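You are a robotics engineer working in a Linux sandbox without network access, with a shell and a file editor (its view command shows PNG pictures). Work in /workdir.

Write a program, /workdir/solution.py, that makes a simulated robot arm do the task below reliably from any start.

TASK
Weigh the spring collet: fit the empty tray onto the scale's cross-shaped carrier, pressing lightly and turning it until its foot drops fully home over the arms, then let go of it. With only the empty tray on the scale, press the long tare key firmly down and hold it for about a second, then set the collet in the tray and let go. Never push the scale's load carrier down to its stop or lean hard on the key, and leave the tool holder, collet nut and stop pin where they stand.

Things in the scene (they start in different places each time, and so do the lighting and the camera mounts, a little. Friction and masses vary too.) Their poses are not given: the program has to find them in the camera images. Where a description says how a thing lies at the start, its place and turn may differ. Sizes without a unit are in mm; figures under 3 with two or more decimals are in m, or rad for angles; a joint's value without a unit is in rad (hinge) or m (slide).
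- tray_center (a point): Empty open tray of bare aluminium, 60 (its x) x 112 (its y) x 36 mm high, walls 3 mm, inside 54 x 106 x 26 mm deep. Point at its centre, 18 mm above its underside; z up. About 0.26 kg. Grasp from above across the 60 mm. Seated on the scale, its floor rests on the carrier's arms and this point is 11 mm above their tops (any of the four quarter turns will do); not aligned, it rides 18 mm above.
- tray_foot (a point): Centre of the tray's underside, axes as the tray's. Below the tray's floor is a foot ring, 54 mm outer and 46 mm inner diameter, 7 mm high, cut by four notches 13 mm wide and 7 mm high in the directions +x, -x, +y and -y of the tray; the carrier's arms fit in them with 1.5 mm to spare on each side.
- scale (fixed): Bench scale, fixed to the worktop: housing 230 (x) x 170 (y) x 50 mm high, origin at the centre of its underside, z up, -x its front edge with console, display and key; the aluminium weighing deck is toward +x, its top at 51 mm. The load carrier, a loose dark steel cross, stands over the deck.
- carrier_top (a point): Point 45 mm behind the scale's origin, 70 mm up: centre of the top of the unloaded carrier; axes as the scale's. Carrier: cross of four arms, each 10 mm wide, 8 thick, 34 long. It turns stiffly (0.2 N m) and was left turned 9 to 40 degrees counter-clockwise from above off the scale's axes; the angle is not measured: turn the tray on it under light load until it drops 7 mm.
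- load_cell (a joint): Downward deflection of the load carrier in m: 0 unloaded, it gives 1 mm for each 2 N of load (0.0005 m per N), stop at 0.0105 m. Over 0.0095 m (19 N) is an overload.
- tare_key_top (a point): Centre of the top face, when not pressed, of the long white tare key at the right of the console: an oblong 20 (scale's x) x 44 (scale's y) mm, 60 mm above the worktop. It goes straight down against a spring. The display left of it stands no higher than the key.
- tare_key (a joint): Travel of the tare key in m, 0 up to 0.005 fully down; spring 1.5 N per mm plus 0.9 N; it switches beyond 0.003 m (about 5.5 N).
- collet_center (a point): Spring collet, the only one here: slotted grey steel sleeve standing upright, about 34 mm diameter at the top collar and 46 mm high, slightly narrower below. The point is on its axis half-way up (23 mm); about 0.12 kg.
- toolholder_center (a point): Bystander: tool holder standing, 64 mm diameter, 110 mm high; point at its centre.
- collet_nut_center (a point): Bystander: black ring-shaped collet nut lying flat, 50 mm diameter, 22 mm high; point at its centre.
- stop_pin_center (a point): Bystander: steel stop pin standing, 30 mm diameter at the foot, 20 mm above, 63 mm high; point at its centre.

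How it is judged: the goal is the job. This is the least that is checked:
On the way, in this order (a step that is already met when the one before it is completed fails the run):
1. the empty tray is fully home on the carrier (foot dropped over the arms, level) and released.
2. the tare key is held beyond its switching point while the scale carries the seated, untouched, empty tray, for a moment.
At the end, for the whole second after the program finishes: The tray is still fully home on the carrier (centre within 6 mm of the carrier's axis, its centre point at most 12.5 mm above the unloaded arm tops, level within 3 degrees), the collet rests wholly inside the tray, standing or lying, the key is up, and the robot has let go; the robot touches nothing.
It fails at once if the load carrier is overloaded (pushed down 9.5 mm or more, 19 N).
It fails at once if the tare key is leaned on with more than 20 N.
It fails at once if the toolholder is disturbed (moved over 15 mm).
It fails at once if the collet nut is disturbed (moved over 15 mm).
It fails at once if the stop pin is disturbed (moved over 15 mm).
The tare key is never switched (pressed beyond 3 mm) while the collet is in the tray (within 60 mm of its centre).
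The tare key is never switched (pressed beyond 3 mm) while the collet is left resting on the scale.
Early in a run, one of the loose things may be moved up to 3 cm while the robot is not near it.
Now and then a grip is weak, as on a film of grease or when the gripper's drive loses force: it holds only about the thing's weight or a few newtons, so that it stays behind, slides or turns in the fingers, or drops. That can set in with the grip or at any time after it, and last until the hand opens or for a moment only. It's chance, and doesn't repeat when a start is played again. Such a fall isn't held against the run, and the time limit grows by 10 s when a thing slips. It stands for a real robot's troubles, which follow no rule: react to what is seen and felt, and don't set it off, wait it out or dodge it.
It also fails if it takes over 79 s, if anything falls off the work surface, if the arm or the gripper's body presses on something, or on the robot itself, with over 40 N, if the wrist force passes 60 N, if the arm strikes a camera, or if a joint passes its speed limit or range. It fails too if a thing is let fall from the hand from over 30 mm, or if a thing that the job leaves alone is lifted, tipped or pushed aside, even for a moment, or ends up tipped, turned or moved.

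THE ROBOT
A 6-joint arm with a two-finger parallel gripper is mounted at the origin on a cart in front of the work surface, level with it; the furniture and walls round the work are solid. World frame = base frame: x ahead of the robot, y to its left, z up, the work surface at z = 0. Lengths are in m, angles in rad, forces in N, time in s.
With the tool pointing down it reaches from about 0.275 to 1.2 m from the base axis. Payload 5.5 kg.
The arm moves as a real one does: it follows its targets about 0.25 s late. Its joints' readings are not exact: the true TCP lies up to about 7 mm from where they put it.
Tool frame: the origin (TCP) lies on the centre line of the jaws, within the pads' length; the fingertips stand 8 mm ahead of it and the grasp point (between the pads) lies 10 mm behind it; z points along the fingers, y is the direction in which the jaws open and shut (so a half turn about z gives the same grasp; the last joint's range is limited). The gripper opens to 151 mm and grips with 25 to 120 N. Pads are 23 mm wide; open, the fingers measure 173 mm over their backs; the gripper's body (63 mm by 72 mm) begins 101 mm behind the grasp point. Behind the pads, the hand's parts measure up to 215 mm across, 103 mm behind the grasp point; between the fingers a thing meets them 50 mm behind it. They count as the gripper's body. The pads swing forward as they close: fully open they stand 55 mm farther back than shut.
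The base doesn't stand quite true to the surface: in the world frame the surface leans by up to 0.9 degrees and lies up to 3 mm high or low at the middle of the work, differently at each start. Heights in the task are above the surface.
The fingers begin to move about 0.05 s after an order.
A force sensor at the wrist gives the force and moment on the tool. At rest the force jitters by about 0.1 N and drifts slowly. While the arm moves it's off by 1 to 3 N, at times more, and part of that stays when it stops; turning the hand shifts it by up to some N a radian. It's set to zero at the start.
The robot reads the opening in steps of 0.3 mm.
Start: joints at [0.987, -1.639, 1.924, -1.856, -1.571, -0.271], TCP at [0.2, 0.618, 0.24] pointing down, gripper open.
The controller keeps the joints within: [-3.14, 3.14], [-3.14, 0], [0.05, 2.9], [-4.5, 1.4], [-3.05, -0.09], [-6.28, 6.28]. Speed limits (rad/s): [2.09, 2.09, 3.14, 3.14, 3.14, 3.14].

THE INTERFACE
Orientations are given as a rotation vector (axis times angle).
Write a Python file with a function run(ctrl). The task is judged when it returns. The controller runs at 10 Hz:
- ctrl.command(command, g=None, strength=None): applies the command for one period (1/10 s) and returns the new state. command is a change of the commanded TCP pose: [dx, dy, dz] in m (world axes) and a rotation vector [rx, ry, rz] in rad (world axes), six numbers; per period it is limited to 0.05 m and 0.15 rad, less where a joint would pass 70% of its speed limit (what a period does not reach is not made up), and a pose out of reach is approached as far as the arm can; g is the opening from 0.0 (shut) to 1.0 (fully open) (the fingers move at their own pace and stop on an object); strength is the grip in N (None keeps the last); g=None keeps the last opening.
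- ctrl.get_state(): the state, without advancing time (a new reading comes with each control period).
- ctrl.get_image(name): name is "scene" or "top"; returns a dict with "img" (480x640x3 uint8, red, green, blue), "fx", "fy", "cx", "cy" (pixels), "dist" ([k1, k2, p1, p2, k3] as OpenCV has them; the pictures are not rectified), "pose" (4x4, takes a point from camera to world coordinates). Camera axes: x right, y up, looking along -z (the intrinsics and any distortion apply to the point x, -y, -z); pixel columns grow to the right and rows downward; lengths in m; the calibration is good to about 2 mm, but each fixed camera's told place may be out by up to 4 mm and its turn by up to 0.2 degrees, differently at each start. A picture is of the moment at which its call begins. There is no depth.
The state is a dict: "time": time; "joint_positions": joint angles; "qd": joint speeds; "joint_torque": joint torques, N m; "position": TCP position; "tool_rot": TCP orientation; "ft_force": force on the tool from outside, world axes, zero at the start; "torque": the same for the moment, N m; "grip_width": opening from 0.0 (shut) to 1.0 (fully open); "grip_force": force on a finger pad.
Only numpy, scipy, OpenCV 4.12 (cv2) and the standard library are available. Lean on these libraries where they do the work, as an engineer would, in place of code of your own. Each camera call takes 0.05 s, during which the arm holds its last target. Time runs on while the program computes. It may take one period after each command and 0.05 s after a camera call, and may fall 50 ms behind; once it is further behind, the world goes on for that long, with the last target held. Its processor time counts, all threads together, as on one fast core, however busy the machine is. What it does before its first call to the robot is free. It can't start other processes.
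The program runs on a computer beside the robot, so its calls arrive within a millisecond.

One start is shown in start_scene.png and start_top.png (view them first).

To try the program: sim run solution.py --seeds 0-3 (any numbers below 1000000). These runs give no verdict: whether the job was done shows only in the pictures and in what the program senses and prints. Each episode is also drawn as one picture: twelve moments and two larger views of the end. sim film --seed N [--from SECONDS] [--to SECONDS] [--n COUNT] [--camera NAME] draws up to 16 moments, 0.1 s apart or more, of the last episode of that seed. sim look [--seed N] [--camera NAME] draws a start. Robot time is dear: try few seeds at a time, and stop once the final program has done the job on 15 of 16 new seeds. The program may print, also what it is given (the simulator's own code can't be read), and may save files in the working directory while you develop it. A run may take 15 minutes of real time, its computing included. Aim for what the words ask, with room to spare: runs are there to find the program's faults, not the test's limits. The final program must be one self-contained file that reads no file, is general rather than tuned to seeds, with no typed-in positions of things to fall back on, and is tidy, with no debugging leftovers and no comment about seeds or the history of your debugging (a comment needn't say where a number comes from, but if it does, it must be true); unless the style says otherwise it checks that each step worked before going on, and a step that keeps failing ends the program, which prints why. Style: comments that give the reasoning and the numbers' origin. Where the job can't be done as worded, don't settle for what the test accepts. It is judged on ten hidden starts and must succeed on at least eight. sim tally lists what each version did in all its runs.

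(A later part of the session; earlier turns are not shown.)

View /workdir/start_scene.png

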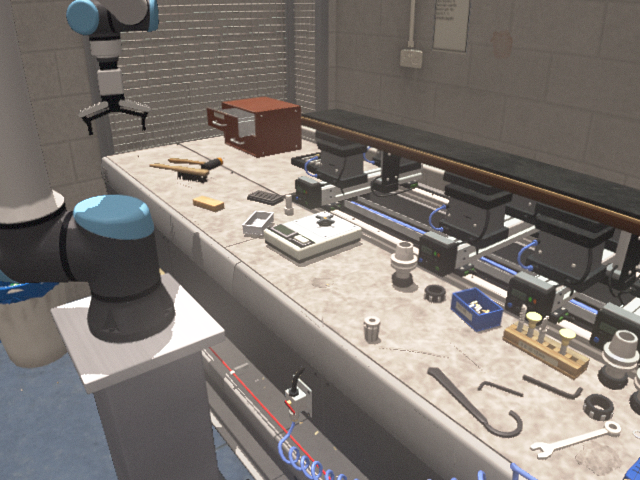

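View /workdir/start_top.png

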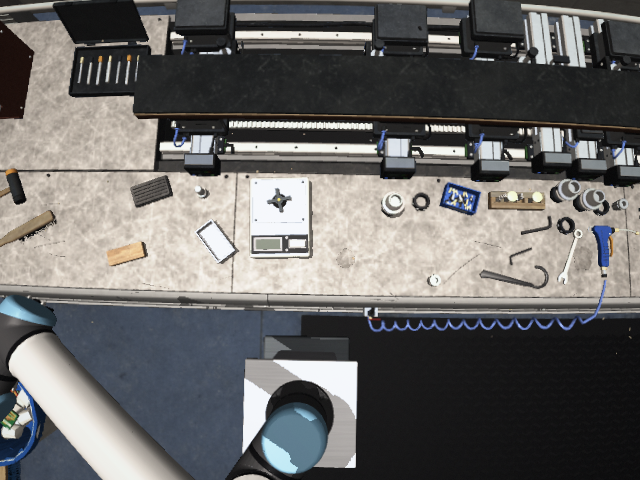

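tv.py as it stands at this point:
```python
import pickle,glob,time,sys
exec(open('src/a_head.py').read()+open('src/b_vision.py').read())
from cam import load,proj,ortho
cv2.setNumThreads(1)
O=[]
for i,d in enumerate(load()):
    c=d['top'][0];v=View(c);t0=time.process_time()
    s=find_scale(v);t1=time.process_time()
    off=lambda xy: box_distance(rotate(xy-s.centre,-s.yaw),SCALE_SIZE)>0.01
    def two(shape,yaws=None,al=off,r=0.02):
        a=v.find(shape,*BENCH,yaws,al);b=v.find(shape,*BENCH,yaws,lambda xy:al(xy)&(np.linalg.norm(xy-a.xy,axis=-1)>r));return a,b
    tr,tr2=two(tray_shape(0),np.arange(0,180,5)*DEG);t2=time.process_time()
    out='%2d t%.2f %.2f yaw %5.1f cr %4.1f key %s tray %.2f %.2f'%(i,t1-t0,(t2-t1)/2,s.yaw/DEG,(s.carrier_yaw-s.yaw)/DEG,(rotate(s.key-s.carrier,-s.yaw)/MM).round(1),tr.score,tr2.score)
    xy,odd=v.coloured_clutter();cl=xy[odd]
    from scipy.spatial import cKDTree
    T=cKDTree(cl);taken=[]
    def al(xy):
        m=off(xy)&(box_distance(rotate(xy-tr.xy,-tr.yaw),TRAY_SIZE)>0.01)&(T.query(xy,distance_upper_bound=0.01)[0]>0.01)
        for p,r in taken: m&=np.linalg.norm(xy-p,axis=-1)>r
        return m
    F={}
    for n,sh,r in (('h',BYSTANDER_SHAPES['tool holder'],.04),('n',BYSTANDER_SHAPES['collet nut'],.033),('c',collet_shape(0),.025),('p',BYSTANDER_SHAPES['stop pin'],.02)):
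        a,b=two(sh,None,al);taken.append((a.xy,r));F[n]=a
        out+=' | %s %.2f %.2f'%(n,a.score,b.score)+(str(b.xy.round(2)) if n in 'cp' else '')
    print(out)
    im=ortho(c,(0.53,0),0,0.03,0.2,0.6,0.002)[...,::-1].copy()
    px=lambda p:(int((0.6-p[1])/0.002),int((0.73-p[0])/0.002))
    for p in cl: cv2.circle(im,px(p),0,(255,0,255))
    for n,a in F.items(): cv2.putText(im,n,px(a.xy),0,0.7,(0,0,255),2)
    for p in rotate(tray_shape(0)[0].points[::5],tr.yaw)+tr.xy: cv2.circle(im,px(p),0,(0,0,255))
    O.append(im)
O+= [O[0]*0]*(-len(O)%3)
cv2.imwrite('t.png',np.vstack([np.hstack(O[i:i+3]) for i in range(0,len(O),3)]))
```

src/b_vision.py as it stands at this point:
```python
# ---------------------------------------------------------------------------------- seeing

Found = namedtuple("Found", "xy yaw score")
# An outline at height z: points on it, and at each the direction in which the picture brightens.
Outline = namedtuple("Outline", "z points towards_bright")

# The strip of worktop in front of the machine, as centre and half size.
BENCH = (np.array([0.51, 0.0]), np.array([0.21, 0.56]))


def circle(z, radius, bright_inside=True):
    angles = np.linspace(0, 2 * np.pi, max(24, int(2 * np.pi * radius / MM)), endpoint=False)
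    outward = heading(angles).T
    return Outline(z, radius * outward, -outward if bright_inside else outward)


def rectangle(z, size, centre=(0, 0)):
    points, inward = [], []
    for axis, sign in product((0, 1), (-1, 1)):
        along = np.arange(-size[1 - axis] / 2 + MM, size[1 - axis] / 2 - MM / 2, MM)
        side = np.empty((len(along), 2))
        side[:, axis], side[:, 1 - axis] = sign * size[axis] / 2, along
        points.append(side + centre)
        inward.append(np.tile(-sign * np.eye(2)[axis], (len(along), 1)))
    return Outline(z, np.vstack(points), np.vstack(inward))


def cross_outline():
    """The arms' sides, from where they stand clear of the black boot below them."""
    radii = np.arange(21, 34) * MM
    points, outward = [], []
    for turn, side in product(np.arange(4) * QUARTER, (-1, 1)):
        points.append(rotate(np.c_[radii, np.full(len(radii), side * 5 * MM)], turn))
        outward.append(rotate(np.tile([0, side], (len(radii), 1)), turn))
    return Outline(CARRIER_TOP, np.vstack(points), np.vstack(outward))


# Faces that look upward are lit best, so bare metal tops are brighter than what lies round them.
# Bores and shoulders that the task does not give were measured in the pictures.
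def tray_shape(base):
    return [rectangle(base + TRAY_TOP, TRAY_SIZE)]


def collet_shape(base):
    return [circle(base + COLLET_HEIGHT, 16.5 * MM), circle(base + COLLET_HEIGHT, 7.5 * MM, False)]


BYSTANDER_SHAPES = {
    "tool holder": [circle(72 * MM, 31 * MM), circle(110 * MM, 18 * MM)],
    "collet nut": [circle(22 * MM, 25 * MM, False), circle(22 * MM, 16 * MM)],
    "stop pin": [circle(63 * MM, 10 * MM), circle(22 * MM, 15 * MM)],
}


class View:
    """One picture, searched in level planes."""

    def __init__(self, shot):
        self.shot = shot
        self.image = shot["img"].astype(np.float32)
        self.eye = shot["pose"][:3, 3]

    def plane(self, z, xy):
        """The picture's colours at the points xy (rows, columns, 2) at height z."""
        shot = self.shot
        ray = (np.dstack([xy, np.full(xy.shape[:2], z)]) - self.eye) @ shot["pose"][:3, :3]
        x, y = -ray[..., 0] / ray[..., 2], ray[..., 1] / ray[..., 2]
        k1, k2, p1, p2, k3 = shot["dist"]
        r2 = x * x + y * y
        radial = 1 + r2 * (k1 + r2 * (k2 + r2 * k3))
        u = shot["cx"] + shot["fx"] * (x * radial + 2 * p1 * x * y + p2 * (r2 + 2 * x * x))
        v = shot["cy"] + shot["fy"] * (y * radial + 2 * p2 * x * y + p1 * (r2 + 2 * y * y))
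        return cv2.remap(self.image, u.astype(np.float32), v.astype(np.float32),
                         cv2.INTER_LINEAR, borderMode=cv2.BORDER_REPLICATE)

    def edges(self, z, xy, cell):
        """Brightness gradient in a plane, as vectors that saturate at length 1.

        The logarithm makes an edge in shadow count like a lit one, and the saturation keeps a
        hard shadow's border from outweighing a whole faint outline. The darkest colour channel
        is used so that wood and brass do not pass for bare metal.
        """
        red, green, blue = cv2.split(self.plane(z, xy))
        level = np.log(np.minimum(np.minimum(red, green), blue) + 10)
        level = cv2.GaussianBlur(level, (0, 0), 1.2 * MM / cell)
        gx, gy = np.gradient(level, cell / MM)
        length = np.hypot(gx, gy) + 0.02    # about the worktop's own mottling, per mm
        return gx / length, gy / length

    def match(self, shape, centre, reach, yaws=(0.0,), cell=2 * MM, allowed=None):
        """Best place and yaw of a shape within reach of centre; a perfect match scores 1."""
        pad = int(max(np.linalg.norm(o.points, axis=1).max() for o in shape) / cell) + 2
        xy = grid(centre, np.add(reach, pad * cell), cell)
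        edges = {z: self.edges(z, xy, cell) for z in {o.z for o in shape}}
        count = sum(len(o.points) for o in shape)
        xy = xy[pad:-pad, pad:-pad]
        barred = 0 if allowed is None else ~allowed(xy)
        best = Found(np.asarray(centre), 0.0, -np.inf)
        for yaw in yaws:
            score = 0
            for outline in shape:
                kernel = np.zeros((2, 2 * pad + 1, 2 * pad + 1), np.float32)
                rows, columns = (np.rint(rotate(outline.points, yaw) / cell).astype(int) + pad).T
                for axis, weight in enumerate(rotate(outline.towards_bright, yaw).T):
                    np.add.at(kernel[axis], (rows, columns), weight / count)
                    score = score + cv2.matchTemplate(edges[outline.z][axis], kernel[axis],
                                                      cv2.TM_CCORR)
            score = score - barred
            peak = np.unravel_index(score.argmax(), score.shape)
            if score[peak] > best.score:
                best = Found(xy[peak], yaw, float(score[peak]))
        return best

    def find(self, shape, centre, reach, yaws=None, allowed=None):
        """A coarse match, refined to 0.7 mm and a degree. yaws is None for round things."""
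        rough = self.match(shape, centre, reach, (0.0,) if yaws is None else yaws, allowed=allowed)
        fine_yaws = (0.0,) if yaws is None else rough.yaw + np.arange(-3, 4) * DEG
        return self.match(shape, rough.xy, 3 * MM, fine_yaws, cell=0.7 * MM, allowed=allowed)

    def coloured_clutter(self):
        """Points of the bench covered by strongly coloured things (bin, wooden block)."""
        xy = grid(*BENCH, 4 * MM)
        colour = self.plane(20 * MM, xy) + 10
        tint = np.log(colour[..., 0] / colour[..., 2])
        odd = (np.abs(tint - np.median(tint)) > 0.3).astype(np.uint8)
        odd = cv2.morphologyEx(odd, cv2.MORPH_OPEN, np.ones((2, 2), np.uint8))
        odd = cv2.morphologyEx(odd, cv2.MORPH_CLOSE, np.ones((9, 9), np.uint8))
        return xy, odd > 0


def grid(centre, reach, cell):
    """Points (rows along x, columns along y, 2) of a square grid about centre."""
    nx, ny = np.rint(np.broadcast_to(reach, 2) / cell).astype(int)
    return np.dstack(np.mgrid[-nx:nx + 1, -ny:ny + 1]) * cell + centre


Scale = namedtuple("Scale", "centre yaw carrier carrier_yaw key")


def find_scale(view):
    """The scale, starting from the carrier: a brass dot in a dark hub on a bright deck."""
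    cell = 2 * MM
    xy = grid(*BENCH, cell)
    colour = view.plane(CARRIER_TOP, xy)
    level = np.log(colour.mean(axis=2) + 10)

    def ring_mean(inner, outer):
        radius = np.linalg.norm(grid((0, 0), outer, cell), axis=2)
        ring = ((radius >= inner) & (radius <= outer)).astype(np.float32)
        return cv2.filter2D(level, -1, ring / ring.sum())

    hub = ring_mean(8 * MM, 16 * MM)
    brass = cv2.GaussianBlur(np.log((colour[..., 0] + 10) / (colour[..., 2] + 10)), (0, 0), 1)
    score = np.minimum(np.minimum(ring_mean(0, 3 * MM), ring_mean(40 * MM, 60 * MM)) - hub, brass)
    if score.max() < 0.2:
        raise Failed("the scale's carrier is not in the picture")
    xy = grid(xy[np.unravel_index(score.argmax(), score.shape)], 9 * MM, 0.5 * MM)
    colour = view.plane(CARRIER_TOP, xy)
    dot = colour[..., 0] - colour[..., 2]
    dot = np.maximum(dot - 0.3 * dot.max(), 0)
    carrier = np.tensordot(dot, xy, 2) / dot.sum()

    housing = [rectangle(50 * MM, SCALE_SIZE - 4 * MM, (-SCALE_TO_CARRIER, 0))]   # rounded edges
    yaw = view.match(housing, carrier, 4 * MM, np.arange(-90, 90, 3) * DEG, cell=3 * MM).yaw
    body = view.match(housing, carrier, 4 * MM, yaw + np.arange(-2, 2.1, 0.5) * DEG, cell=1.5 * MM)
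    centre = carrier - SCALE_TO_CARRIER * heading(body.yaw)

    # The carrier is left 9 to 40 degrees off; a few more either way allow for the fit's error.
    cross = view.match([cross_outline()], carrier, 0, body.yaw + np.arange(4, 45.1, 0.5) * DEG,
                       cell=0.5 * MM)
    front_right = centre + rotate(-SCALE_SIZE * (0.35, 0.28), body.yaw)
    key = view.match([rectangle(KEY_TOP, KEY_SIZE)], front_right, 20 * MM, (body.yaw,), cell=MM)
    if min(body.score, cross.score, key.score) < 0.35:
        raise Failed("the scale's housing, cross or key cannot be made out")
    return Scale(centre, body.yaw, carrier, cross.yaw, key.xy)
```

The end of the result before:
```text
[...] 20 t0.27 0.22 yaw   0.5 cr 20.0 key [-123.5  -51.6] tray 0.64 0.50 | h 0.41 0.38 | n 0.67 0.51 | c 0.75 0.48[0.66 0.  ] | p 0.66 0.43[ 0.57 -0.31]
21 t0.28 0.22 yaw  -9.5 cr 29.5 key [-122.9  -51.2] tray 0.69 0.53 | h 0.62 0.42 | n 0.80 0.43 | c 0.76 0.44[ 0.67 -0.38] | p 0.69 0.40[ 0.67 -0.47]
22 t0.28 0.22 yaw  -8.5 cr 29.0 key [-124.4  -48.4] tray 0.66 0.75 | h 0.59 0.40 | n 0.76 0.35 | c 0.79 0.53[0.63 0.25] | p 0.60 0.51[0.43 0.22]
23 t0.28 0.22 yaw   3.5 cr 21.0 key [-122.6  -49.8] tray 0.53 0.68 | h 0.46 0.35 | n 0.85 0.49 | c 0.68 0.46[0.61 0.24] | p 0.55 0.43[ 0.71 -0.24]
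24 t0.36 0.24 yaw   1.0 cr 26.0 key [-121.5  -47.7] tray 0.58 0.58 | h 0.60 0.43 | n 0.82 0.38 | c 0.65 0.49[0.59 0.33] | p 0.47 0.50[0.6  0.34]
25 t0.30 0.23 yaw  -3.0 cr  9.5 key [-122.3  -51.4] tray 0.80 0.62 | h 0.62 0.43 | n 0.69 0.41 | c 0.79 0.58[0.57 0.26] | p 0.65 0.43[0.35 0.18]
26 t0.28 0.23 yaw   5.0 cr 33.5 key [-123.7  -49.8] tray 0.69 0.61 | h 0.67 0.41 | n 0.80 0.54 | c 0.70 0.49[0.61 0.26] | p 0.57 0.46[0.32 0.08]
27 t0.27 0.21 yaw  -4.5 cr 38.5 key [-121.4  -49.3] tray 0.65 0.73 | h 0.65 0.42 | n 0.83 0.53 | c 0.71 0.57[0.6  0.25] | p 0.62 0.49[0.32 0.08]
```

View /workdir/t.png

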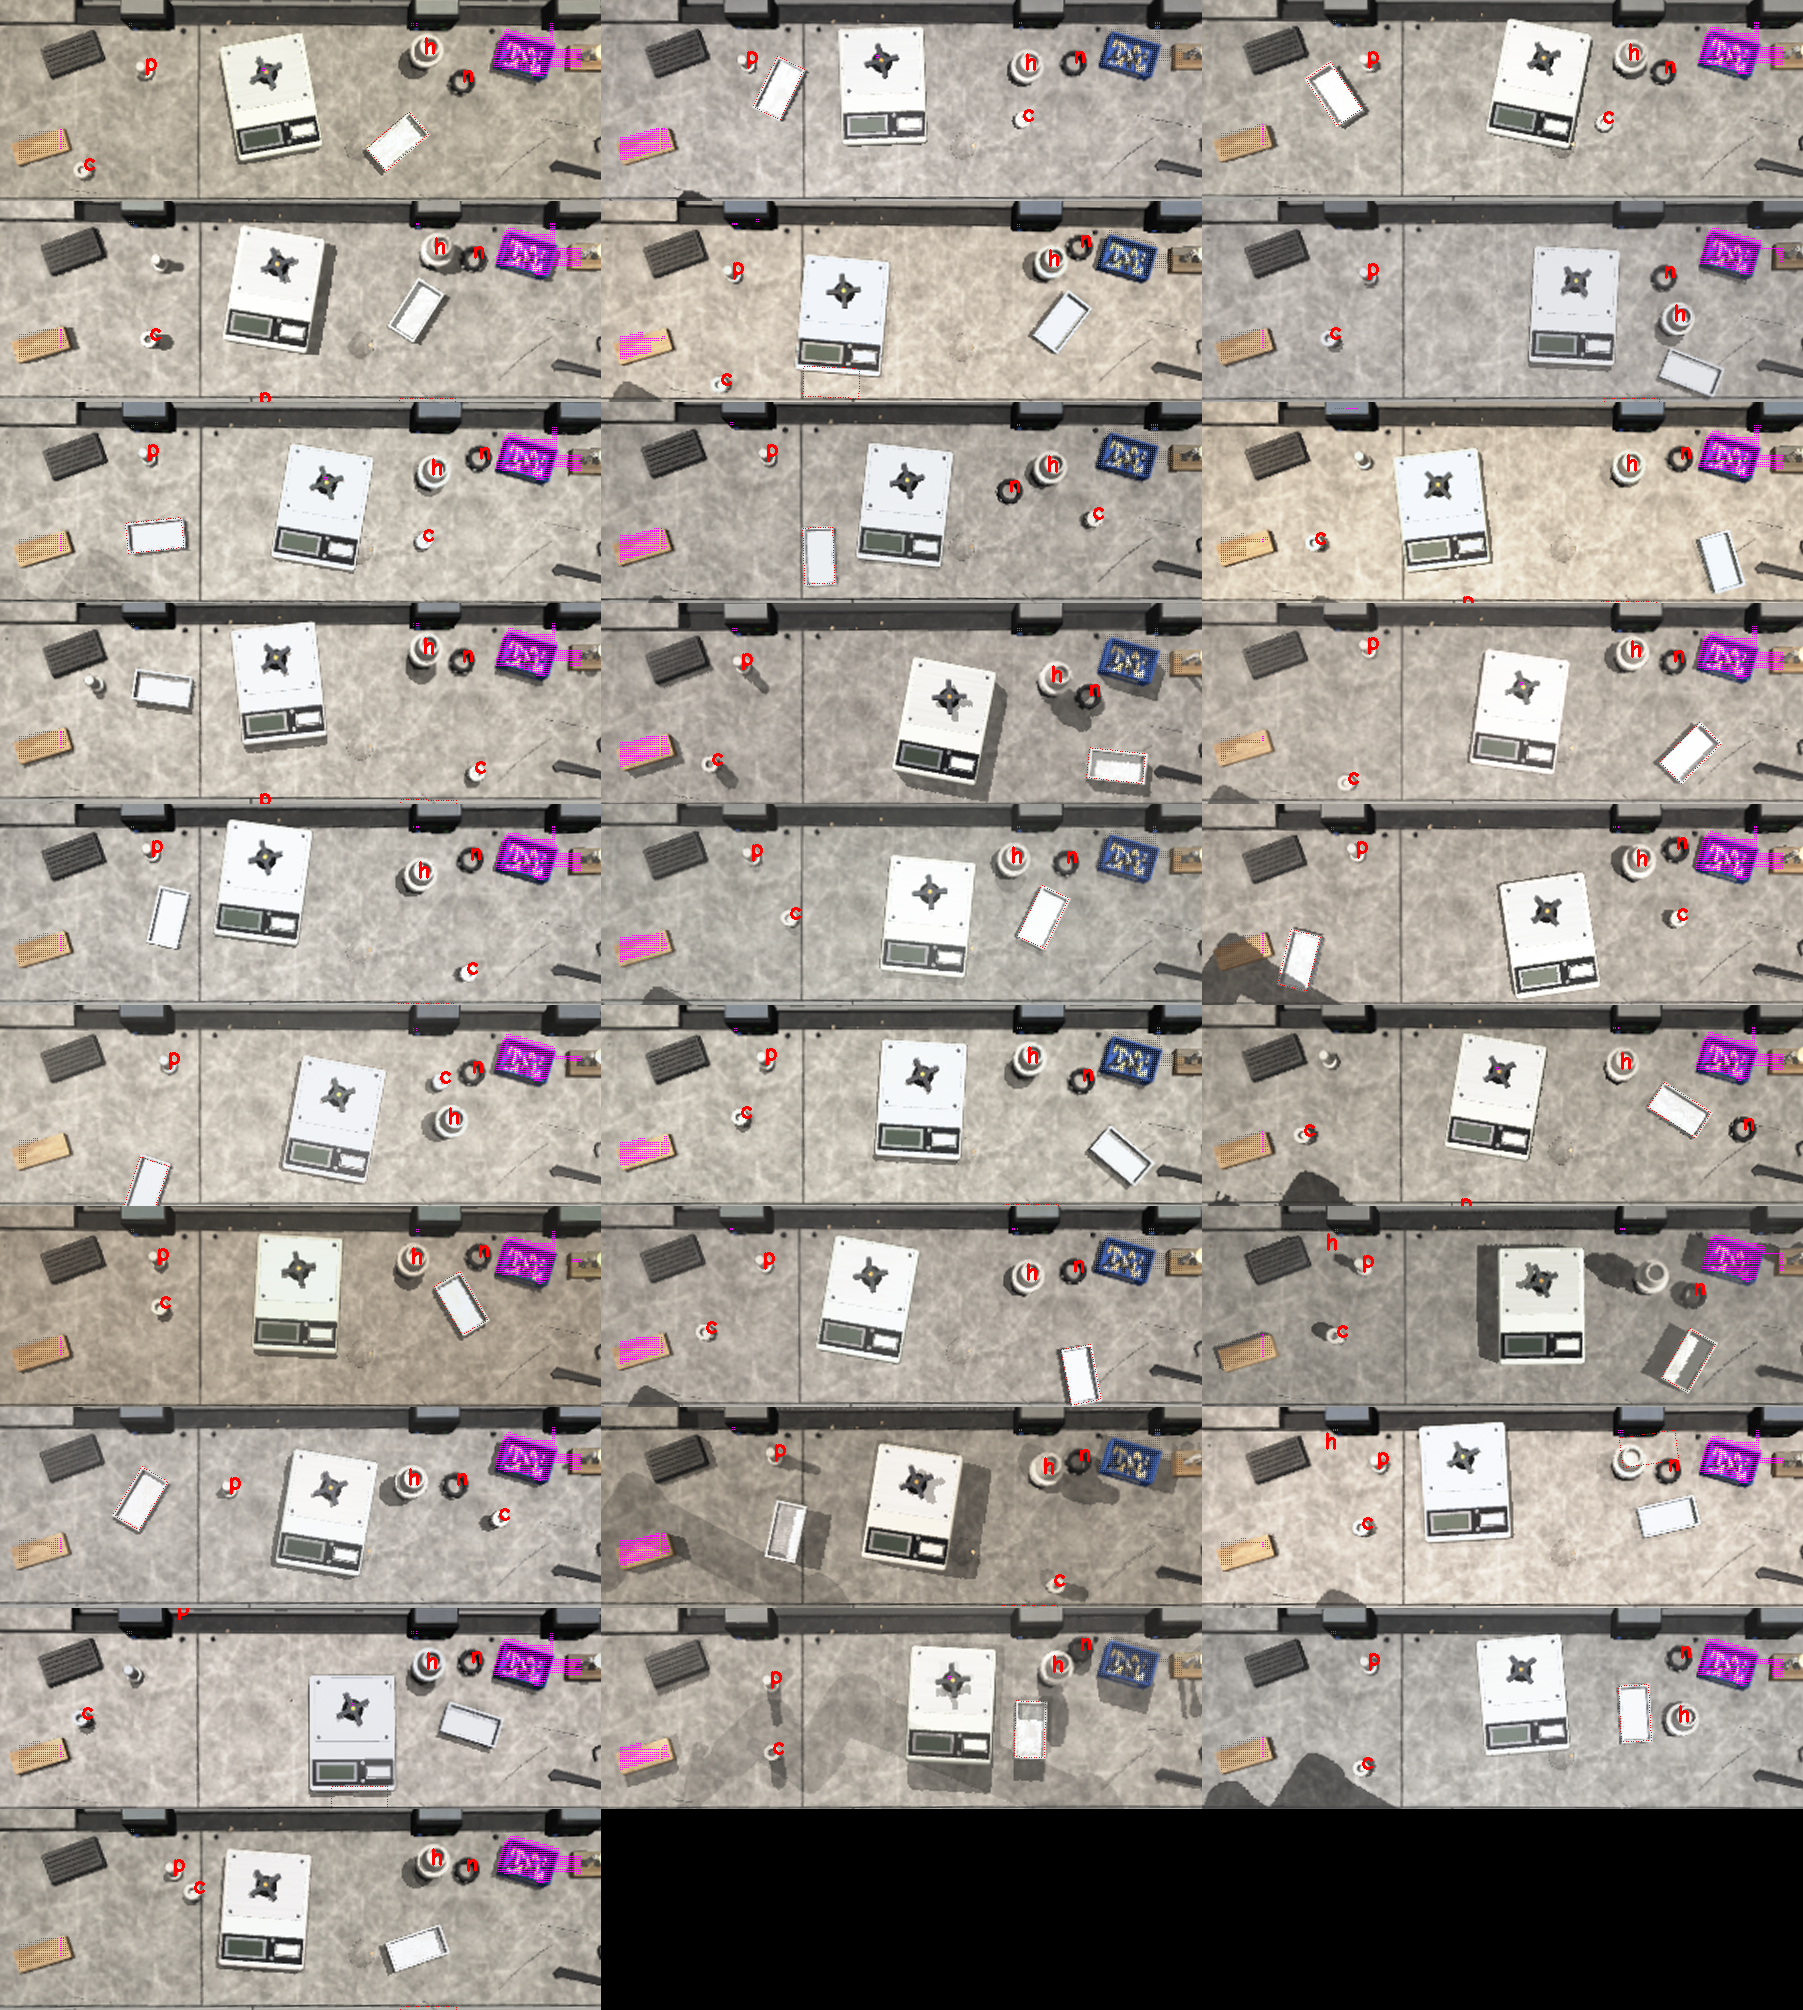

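```bash
cd /workdir; python3 - <<'E'
s=open('src/b_vision.py').read()
s=s.replace('''        self.eye = shot["pose"][:3, 3]
''','''        self.eye = shot["pose"][:3, 3]
        self.worktop = np.median(self.level(0, grid(*BENCH, 10 * MM)))
''')
a=s.index('    def edges(');b=s.index('    def match(')
s=s[:a]+'''    def level(self, z, xy):
        """Log of the darkest colour channel, so that wood and brass do not pass for bare metal."""
        red, green, blue = cv2.split(self.plane(z, xy))
        return np.log(np.minimum(np.minimum(red, green), blue) + 10)

    def cues(self, z, xy, cell):
        """Gradient in x and y, and brightness above the worktop's, each saturating at 1.

        The logarithm makes an edge in shadow count like a lit one, and the saturation keeps a
        hard shadow's border from outweighing a whole faint outline.
        """
        level = self.level(z, xy)
        gx, gy = np.gradient(cv2.GaussianBlur(level, (0, 0), 1.0 * MM / cell), cell / MM)
        length = np.hypot(gx, gy) + 0.02    # about the worktop's own mottling, per mm
        return gx / length, gy / length, np.clip((level - self.worktop) / 0.2, 0, 1)

'''+s[b:]
a=s.index('            score = 0\n');b=s.index('            score = score - barred')
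s=s[:a]+'''            score = 0
            for outline in shape:
                kernels = np.zeros((3, 2 * pad + 1, 2 * pad + 1), np.float32)
                points, normals = rotate(outline.points, yaw), rotate(outline.towards_bright, yaw)
                on_edge, on_face = (tuple(np.rint(p / cell).astype(int).T + pad)
                                    for p in (points, points + 2 * MM * normals))
                np.add.at(kernels[0], on_edge, normals[:, 0] * (1 - shine))
                np.add.at(kernels[1], on_edge, normals[:, 1] * (1 - shine))
                np.add.at(kernels[2], on_face, shine)
                for cue, kernel in zip(cues[outline.z], kernels / count):
                    score = score + cv2.matchTemplate(cue, kernel, cv2.TM_CCORR)
'''+s[b:]
s=s.replace("edges = {z: self.edges(","cues = {z: self.cues(").replace("cell=2 * MM, allowed=None):","cell=2 * MM, allowed=None, shine=0.0):").replace("/ cell) + 2\n","/ cell + 2 * MM / cell) + 2\n")
s=s.replace("yaws=None, allowed=None):","yaws=None, allowed=None, shine=0.3):").replace("else yaws, allowed=allowed)","else yaws, allowed=allowed, shine=shine)").replace("cell=0.7 * MM, allowed=allowed)","cell=0.7 * MM, allowed=allowed, shine=shine)")
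s=s.replace("np.array([0.21, 0.56])","np.array([0.165, 0.56])").replace("[0.51, 0.0]","[0.505, 0.0]")
s=s.replace("rectangle(base + TRAY_TOP, TRAY_SIZE)","rectangle(base + TRAY_TOP, TRAY_SIZE + 1 * MM)")
open('src/b_vision.py','w').write(s)
s=open('tv.py').read()
s=s.replace("O=[]","O=[];Z=[]").replace("    O.append(im)","    O.append(im);Z.append(ortho(c,tr.xy,tr.yaw,0.036,0.045,0.07,0.0006)[...,::-1])").replace("r=0.02):","r=0.02,sh=0.3):").replace("yaws,al);","yaws,al,sh);").replace(">r));return",">r),sh);return").replace("two(sh,None,al)","two(sh,None,al,sh=0 if n=='n' else 0.3)")
s+="cv2.imwrite('s.png',np.vstack([np.hstack(Z[i:i+7]) for i in range(0,28,7)]))\n"
open('tv.py','w').write(s)
E
python3 tv.py
```

View /workdir/s.png

```text
 0 t0.42 0.21 yaw  10.5 cr 18.0 key [-121.7  -49.3] tray 0.86 0.55 | h 0.76 0.30 | n 0.80 0.47 | c 0.78 0.50[0.59 0.31] | p 0.63 0.42[0.4  0.04]
 1 t0.41 0.20 yaw   1.5 cr 15.0 key [-121.7  -53.7] tray 0.80 0.52 | h 0.72 0.31 | n 0.87 0.40 | c 0.72 0.48[0.6  0.31] | p 0.58 0.45[0.35 0.18]
 2 t0.54 0.32 yaw -11.5 cr 33.5 key [-123.1  -49.2] tray 0.84 0.57 | h 0.69 0.30 | n 0.86 0.47 | c 0.68 0.40[0.6  0.26] | p 0.55 0.42[0.35 0.18]
 3 t0.61 0.31 yaw  -9.5 cr 27.0 key [-122.2  -49.1] tray 0.86 0.58 | h 0.62 0.34 | n 0.75 0.39 | c 0.82 0.47[0.6  0.28] | p 0.56 0.40[0.41 0.01]
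 4 t0.44 0.22 yaw  -5.0 cr 10.0 key [-122.2  -50.3] tray 0.83 0.61 | h 0.76 0.31 | n 0.82 0.38 | c 0.74 0.46[0.58 0.33] | p 0.58 0.40[0.35 0.18]
 5 t0.59 0.30 yaw  -3.0 cr 39.5 key [-122.2  -52.4] tray 0.76 0.53 | h 0.76 0.31 | n 0.81 0.43 | c 0.76 0.40[0.58 0.27] | p 0.51 0.37[0.51 0.18]
 6 t0.44 0.22 yaw -10.0 cr 28.0 key [-122.  -50.] tray 0.79 0.56 | h 0.71 0.30 | n 0.83 0.56 | c 0.71 0.43[0.62 0.3 ] | p 0.59 0.42[0.4  0.04]
 7 t0.59 0.30 yaw  -6.5 cr 18.0 key [-123.2  -50.4] tray 0.82 0.65 | h 0.76 0.32 | n 0.85 0.48 | c 0.76 0.46[0.62 0.26] | p 0.62 0.38[0.51 0.18]
 8 t0.57 0.31 yaw   6.5 cr 36.0 key [-121.5  -48.1] tray 0.76 0.52 | h 0.71 0.30 | n 0.85 0.38 | c 0.75 0.39[ 0.35 -0.03] | p 0.50 0.43[0.35 0.18]
 9 t0.60 0.30 yaw   6.5 cr 31.0 key [-121.4  -47.1] tray 0.83 0.48 | h 0.73 0.36 | n 0.83 0.46 | c 0.76 0.38[0.61 0.22] | p 0.42 0.39[0.59 0.22]
10 t0.56 0.24 yaw -11.0 cr 14.5 key [-122.  -50.] tray 0.85 0.54 | h 0.62 0.34 | n 0.82 0.39 | c 0.84 0.45[0.6  0.31] | p 0.63 0.39[0.37 0.01]
11 t0.58 0.33 yaw  -8.0 cr 24.5 key [-123.   -51.3] tray 0.86 0.52 | h 0.78 0.30 | n 0.82 0.48 | c 0.73 0.48[0.63 0.27] | p 0.65 0.35[ 0.39 -0.3 ]
12 t0.62 0.31 yaw  -7.5 cr 20.0 key [-122.1  -50.2] tray 0.83 0.54 | h 0.75 0.30 | n 0.84 0.42 | c 0.78 0.44[0.63 0.3 ] | p 0.55 0.38[0.51 0.18]
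13 t0.49 0.22 yaw  -5.5 cr 10.5 key [-124.2  -50.5] tray 0.85 0.55 | h 0.78 0.28 | n 0.80 0.37 | c 0.75 0.46[0.62 0.3 ] | p 0.57 0.37[0.37 0.01]
14 t0.53 0.31 yaw   8.5 cr 28.0 key [-125.   -50.7] tray 0.79 0.59 | h 0.68 0.30 | n 0.78 0.43 | c 0.79 0.51[0.63 0.29] | p 0.70 0.42[0.45 0.01]
15 t0.44 0.22 yaw -10.5 cr 27.0 key [-121.8  -51. ] tray 0.78 0.51 | h 0.73 0.30 | n 0.81 0.45 | c 0.75 0.38[0.61 0.26] | p 0.57 0.34[0.35 0.18]
16 t0.46 0.26 yaw  -3.5 cr 27.0 key [-122.3  -50.4] tray 0.80 0.51 | h 0.74 0.32 | n 0.85 0.55 | c 0.75 0.46[0.61 0.27] | p 0.54 0.38[0.4  0.01]
17 t0.57 0.27 yaw  -9.5 cr 39.5 key [-122.   -50.1] tray 0.87 0.54 | h 0.74 0.32 | n 0.84 0.46 | c 0.78 0.38[0.62 0.34] | p 0.55 0.42[0.35 0.19]
18 t0.46 0.21 yaw  -3.5 cr 16.0 key [-121.3  -50.4] tray 0.88 0.57 | h 0.77 0.29 | n 0.77 0.38 | c 0.79 0.42[0.62 0.28] | p 0.59 0.39[0.5  0.18]
19 t0.47 0.26 yaw -10.0 cr 18.0 key [-124.8  -51.5] tray 0.86 0.62 | h 0.76 0.29 | n 0.84 0.46 | c 0.73 0.54[0.61 0.27] | p 0.63 0.41[0.4  0.04]
20 t0.44 0.23 yaw   0.5 cr 20.0 key [-123.5  -51.6] tray 0.84 0.54 | h 0.54 0.30 | n 0.67 0.40 | c 0.82 0.54[0.6  0.27] | p 0.74 0.36[0.4  0.02]
21 t0.59 0.34 yaw  -9.5 cr 29.5 key [-121.7  -52. ] tray 0.83 0.53 | h 0.72 0.30 | n 0.80 0.43 | c 0.82 0.38[0.56 0.14] | p 0.69 0.34[0.51 0.19]
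22 t0.62 0.33 yaw  -8.5 cr 29.0 key [-123.4  -48.3] tray 0.87 0.55 | h 0.68 0.35 | n 0.76 0.35 | c 0.85 0.49[0.63 0.25] | p 0.64 0.46[0.4  0.04]
23 t0.51 0.22 yaw   3.5 cr 25.0 key [-122.6  -49.8] tray 0.79 0.43 | h 0.70 0.32 | n 0.85 0.49 | c 0.72 0.41[0.61 0.24] | p 0.54 0.41[0.35 0.18]
24 t0.63 0.34 yaw   1.0 cr 26.0 key [-121.5  -47.7] tray 0.79 0.53 | h 0.69 0.32 | n 0.82 0.38 | c 0.69 0.43[0.6  0.33] | p 0.50 0.36[0.5  0.19]
25 t0.53 0.22 yaw  -2.5 cr  9.0 key [-122.4  -49.5] tray 0.87 0.58 | h 0.70 0.35 | n 0.69 0.41 | c 0.77 0.53[0.57 0.26] | p 0.70 0.43[0.35 0.18]
26 t0.43 0.22 yaw   5.0 cr 33.5 key [-123.7  -49.8] tray 0.84 0.52 | h 0.77 0.29 | n 0.80 0.54 | c 0.77 0.47[0.61 0.26] | p 0.59 0.40[0.35 0.18]
27 t0.44 0.28 yaw  -4.0 cr 37.5 key [-121.4  -48.3] tray 0.85 0.54 | h 0.75 0.32 | n 0.83 0.53 | c 0.79 0.52[0.6  0.25] | p 0.65 0.38[0.51 0.18]
```

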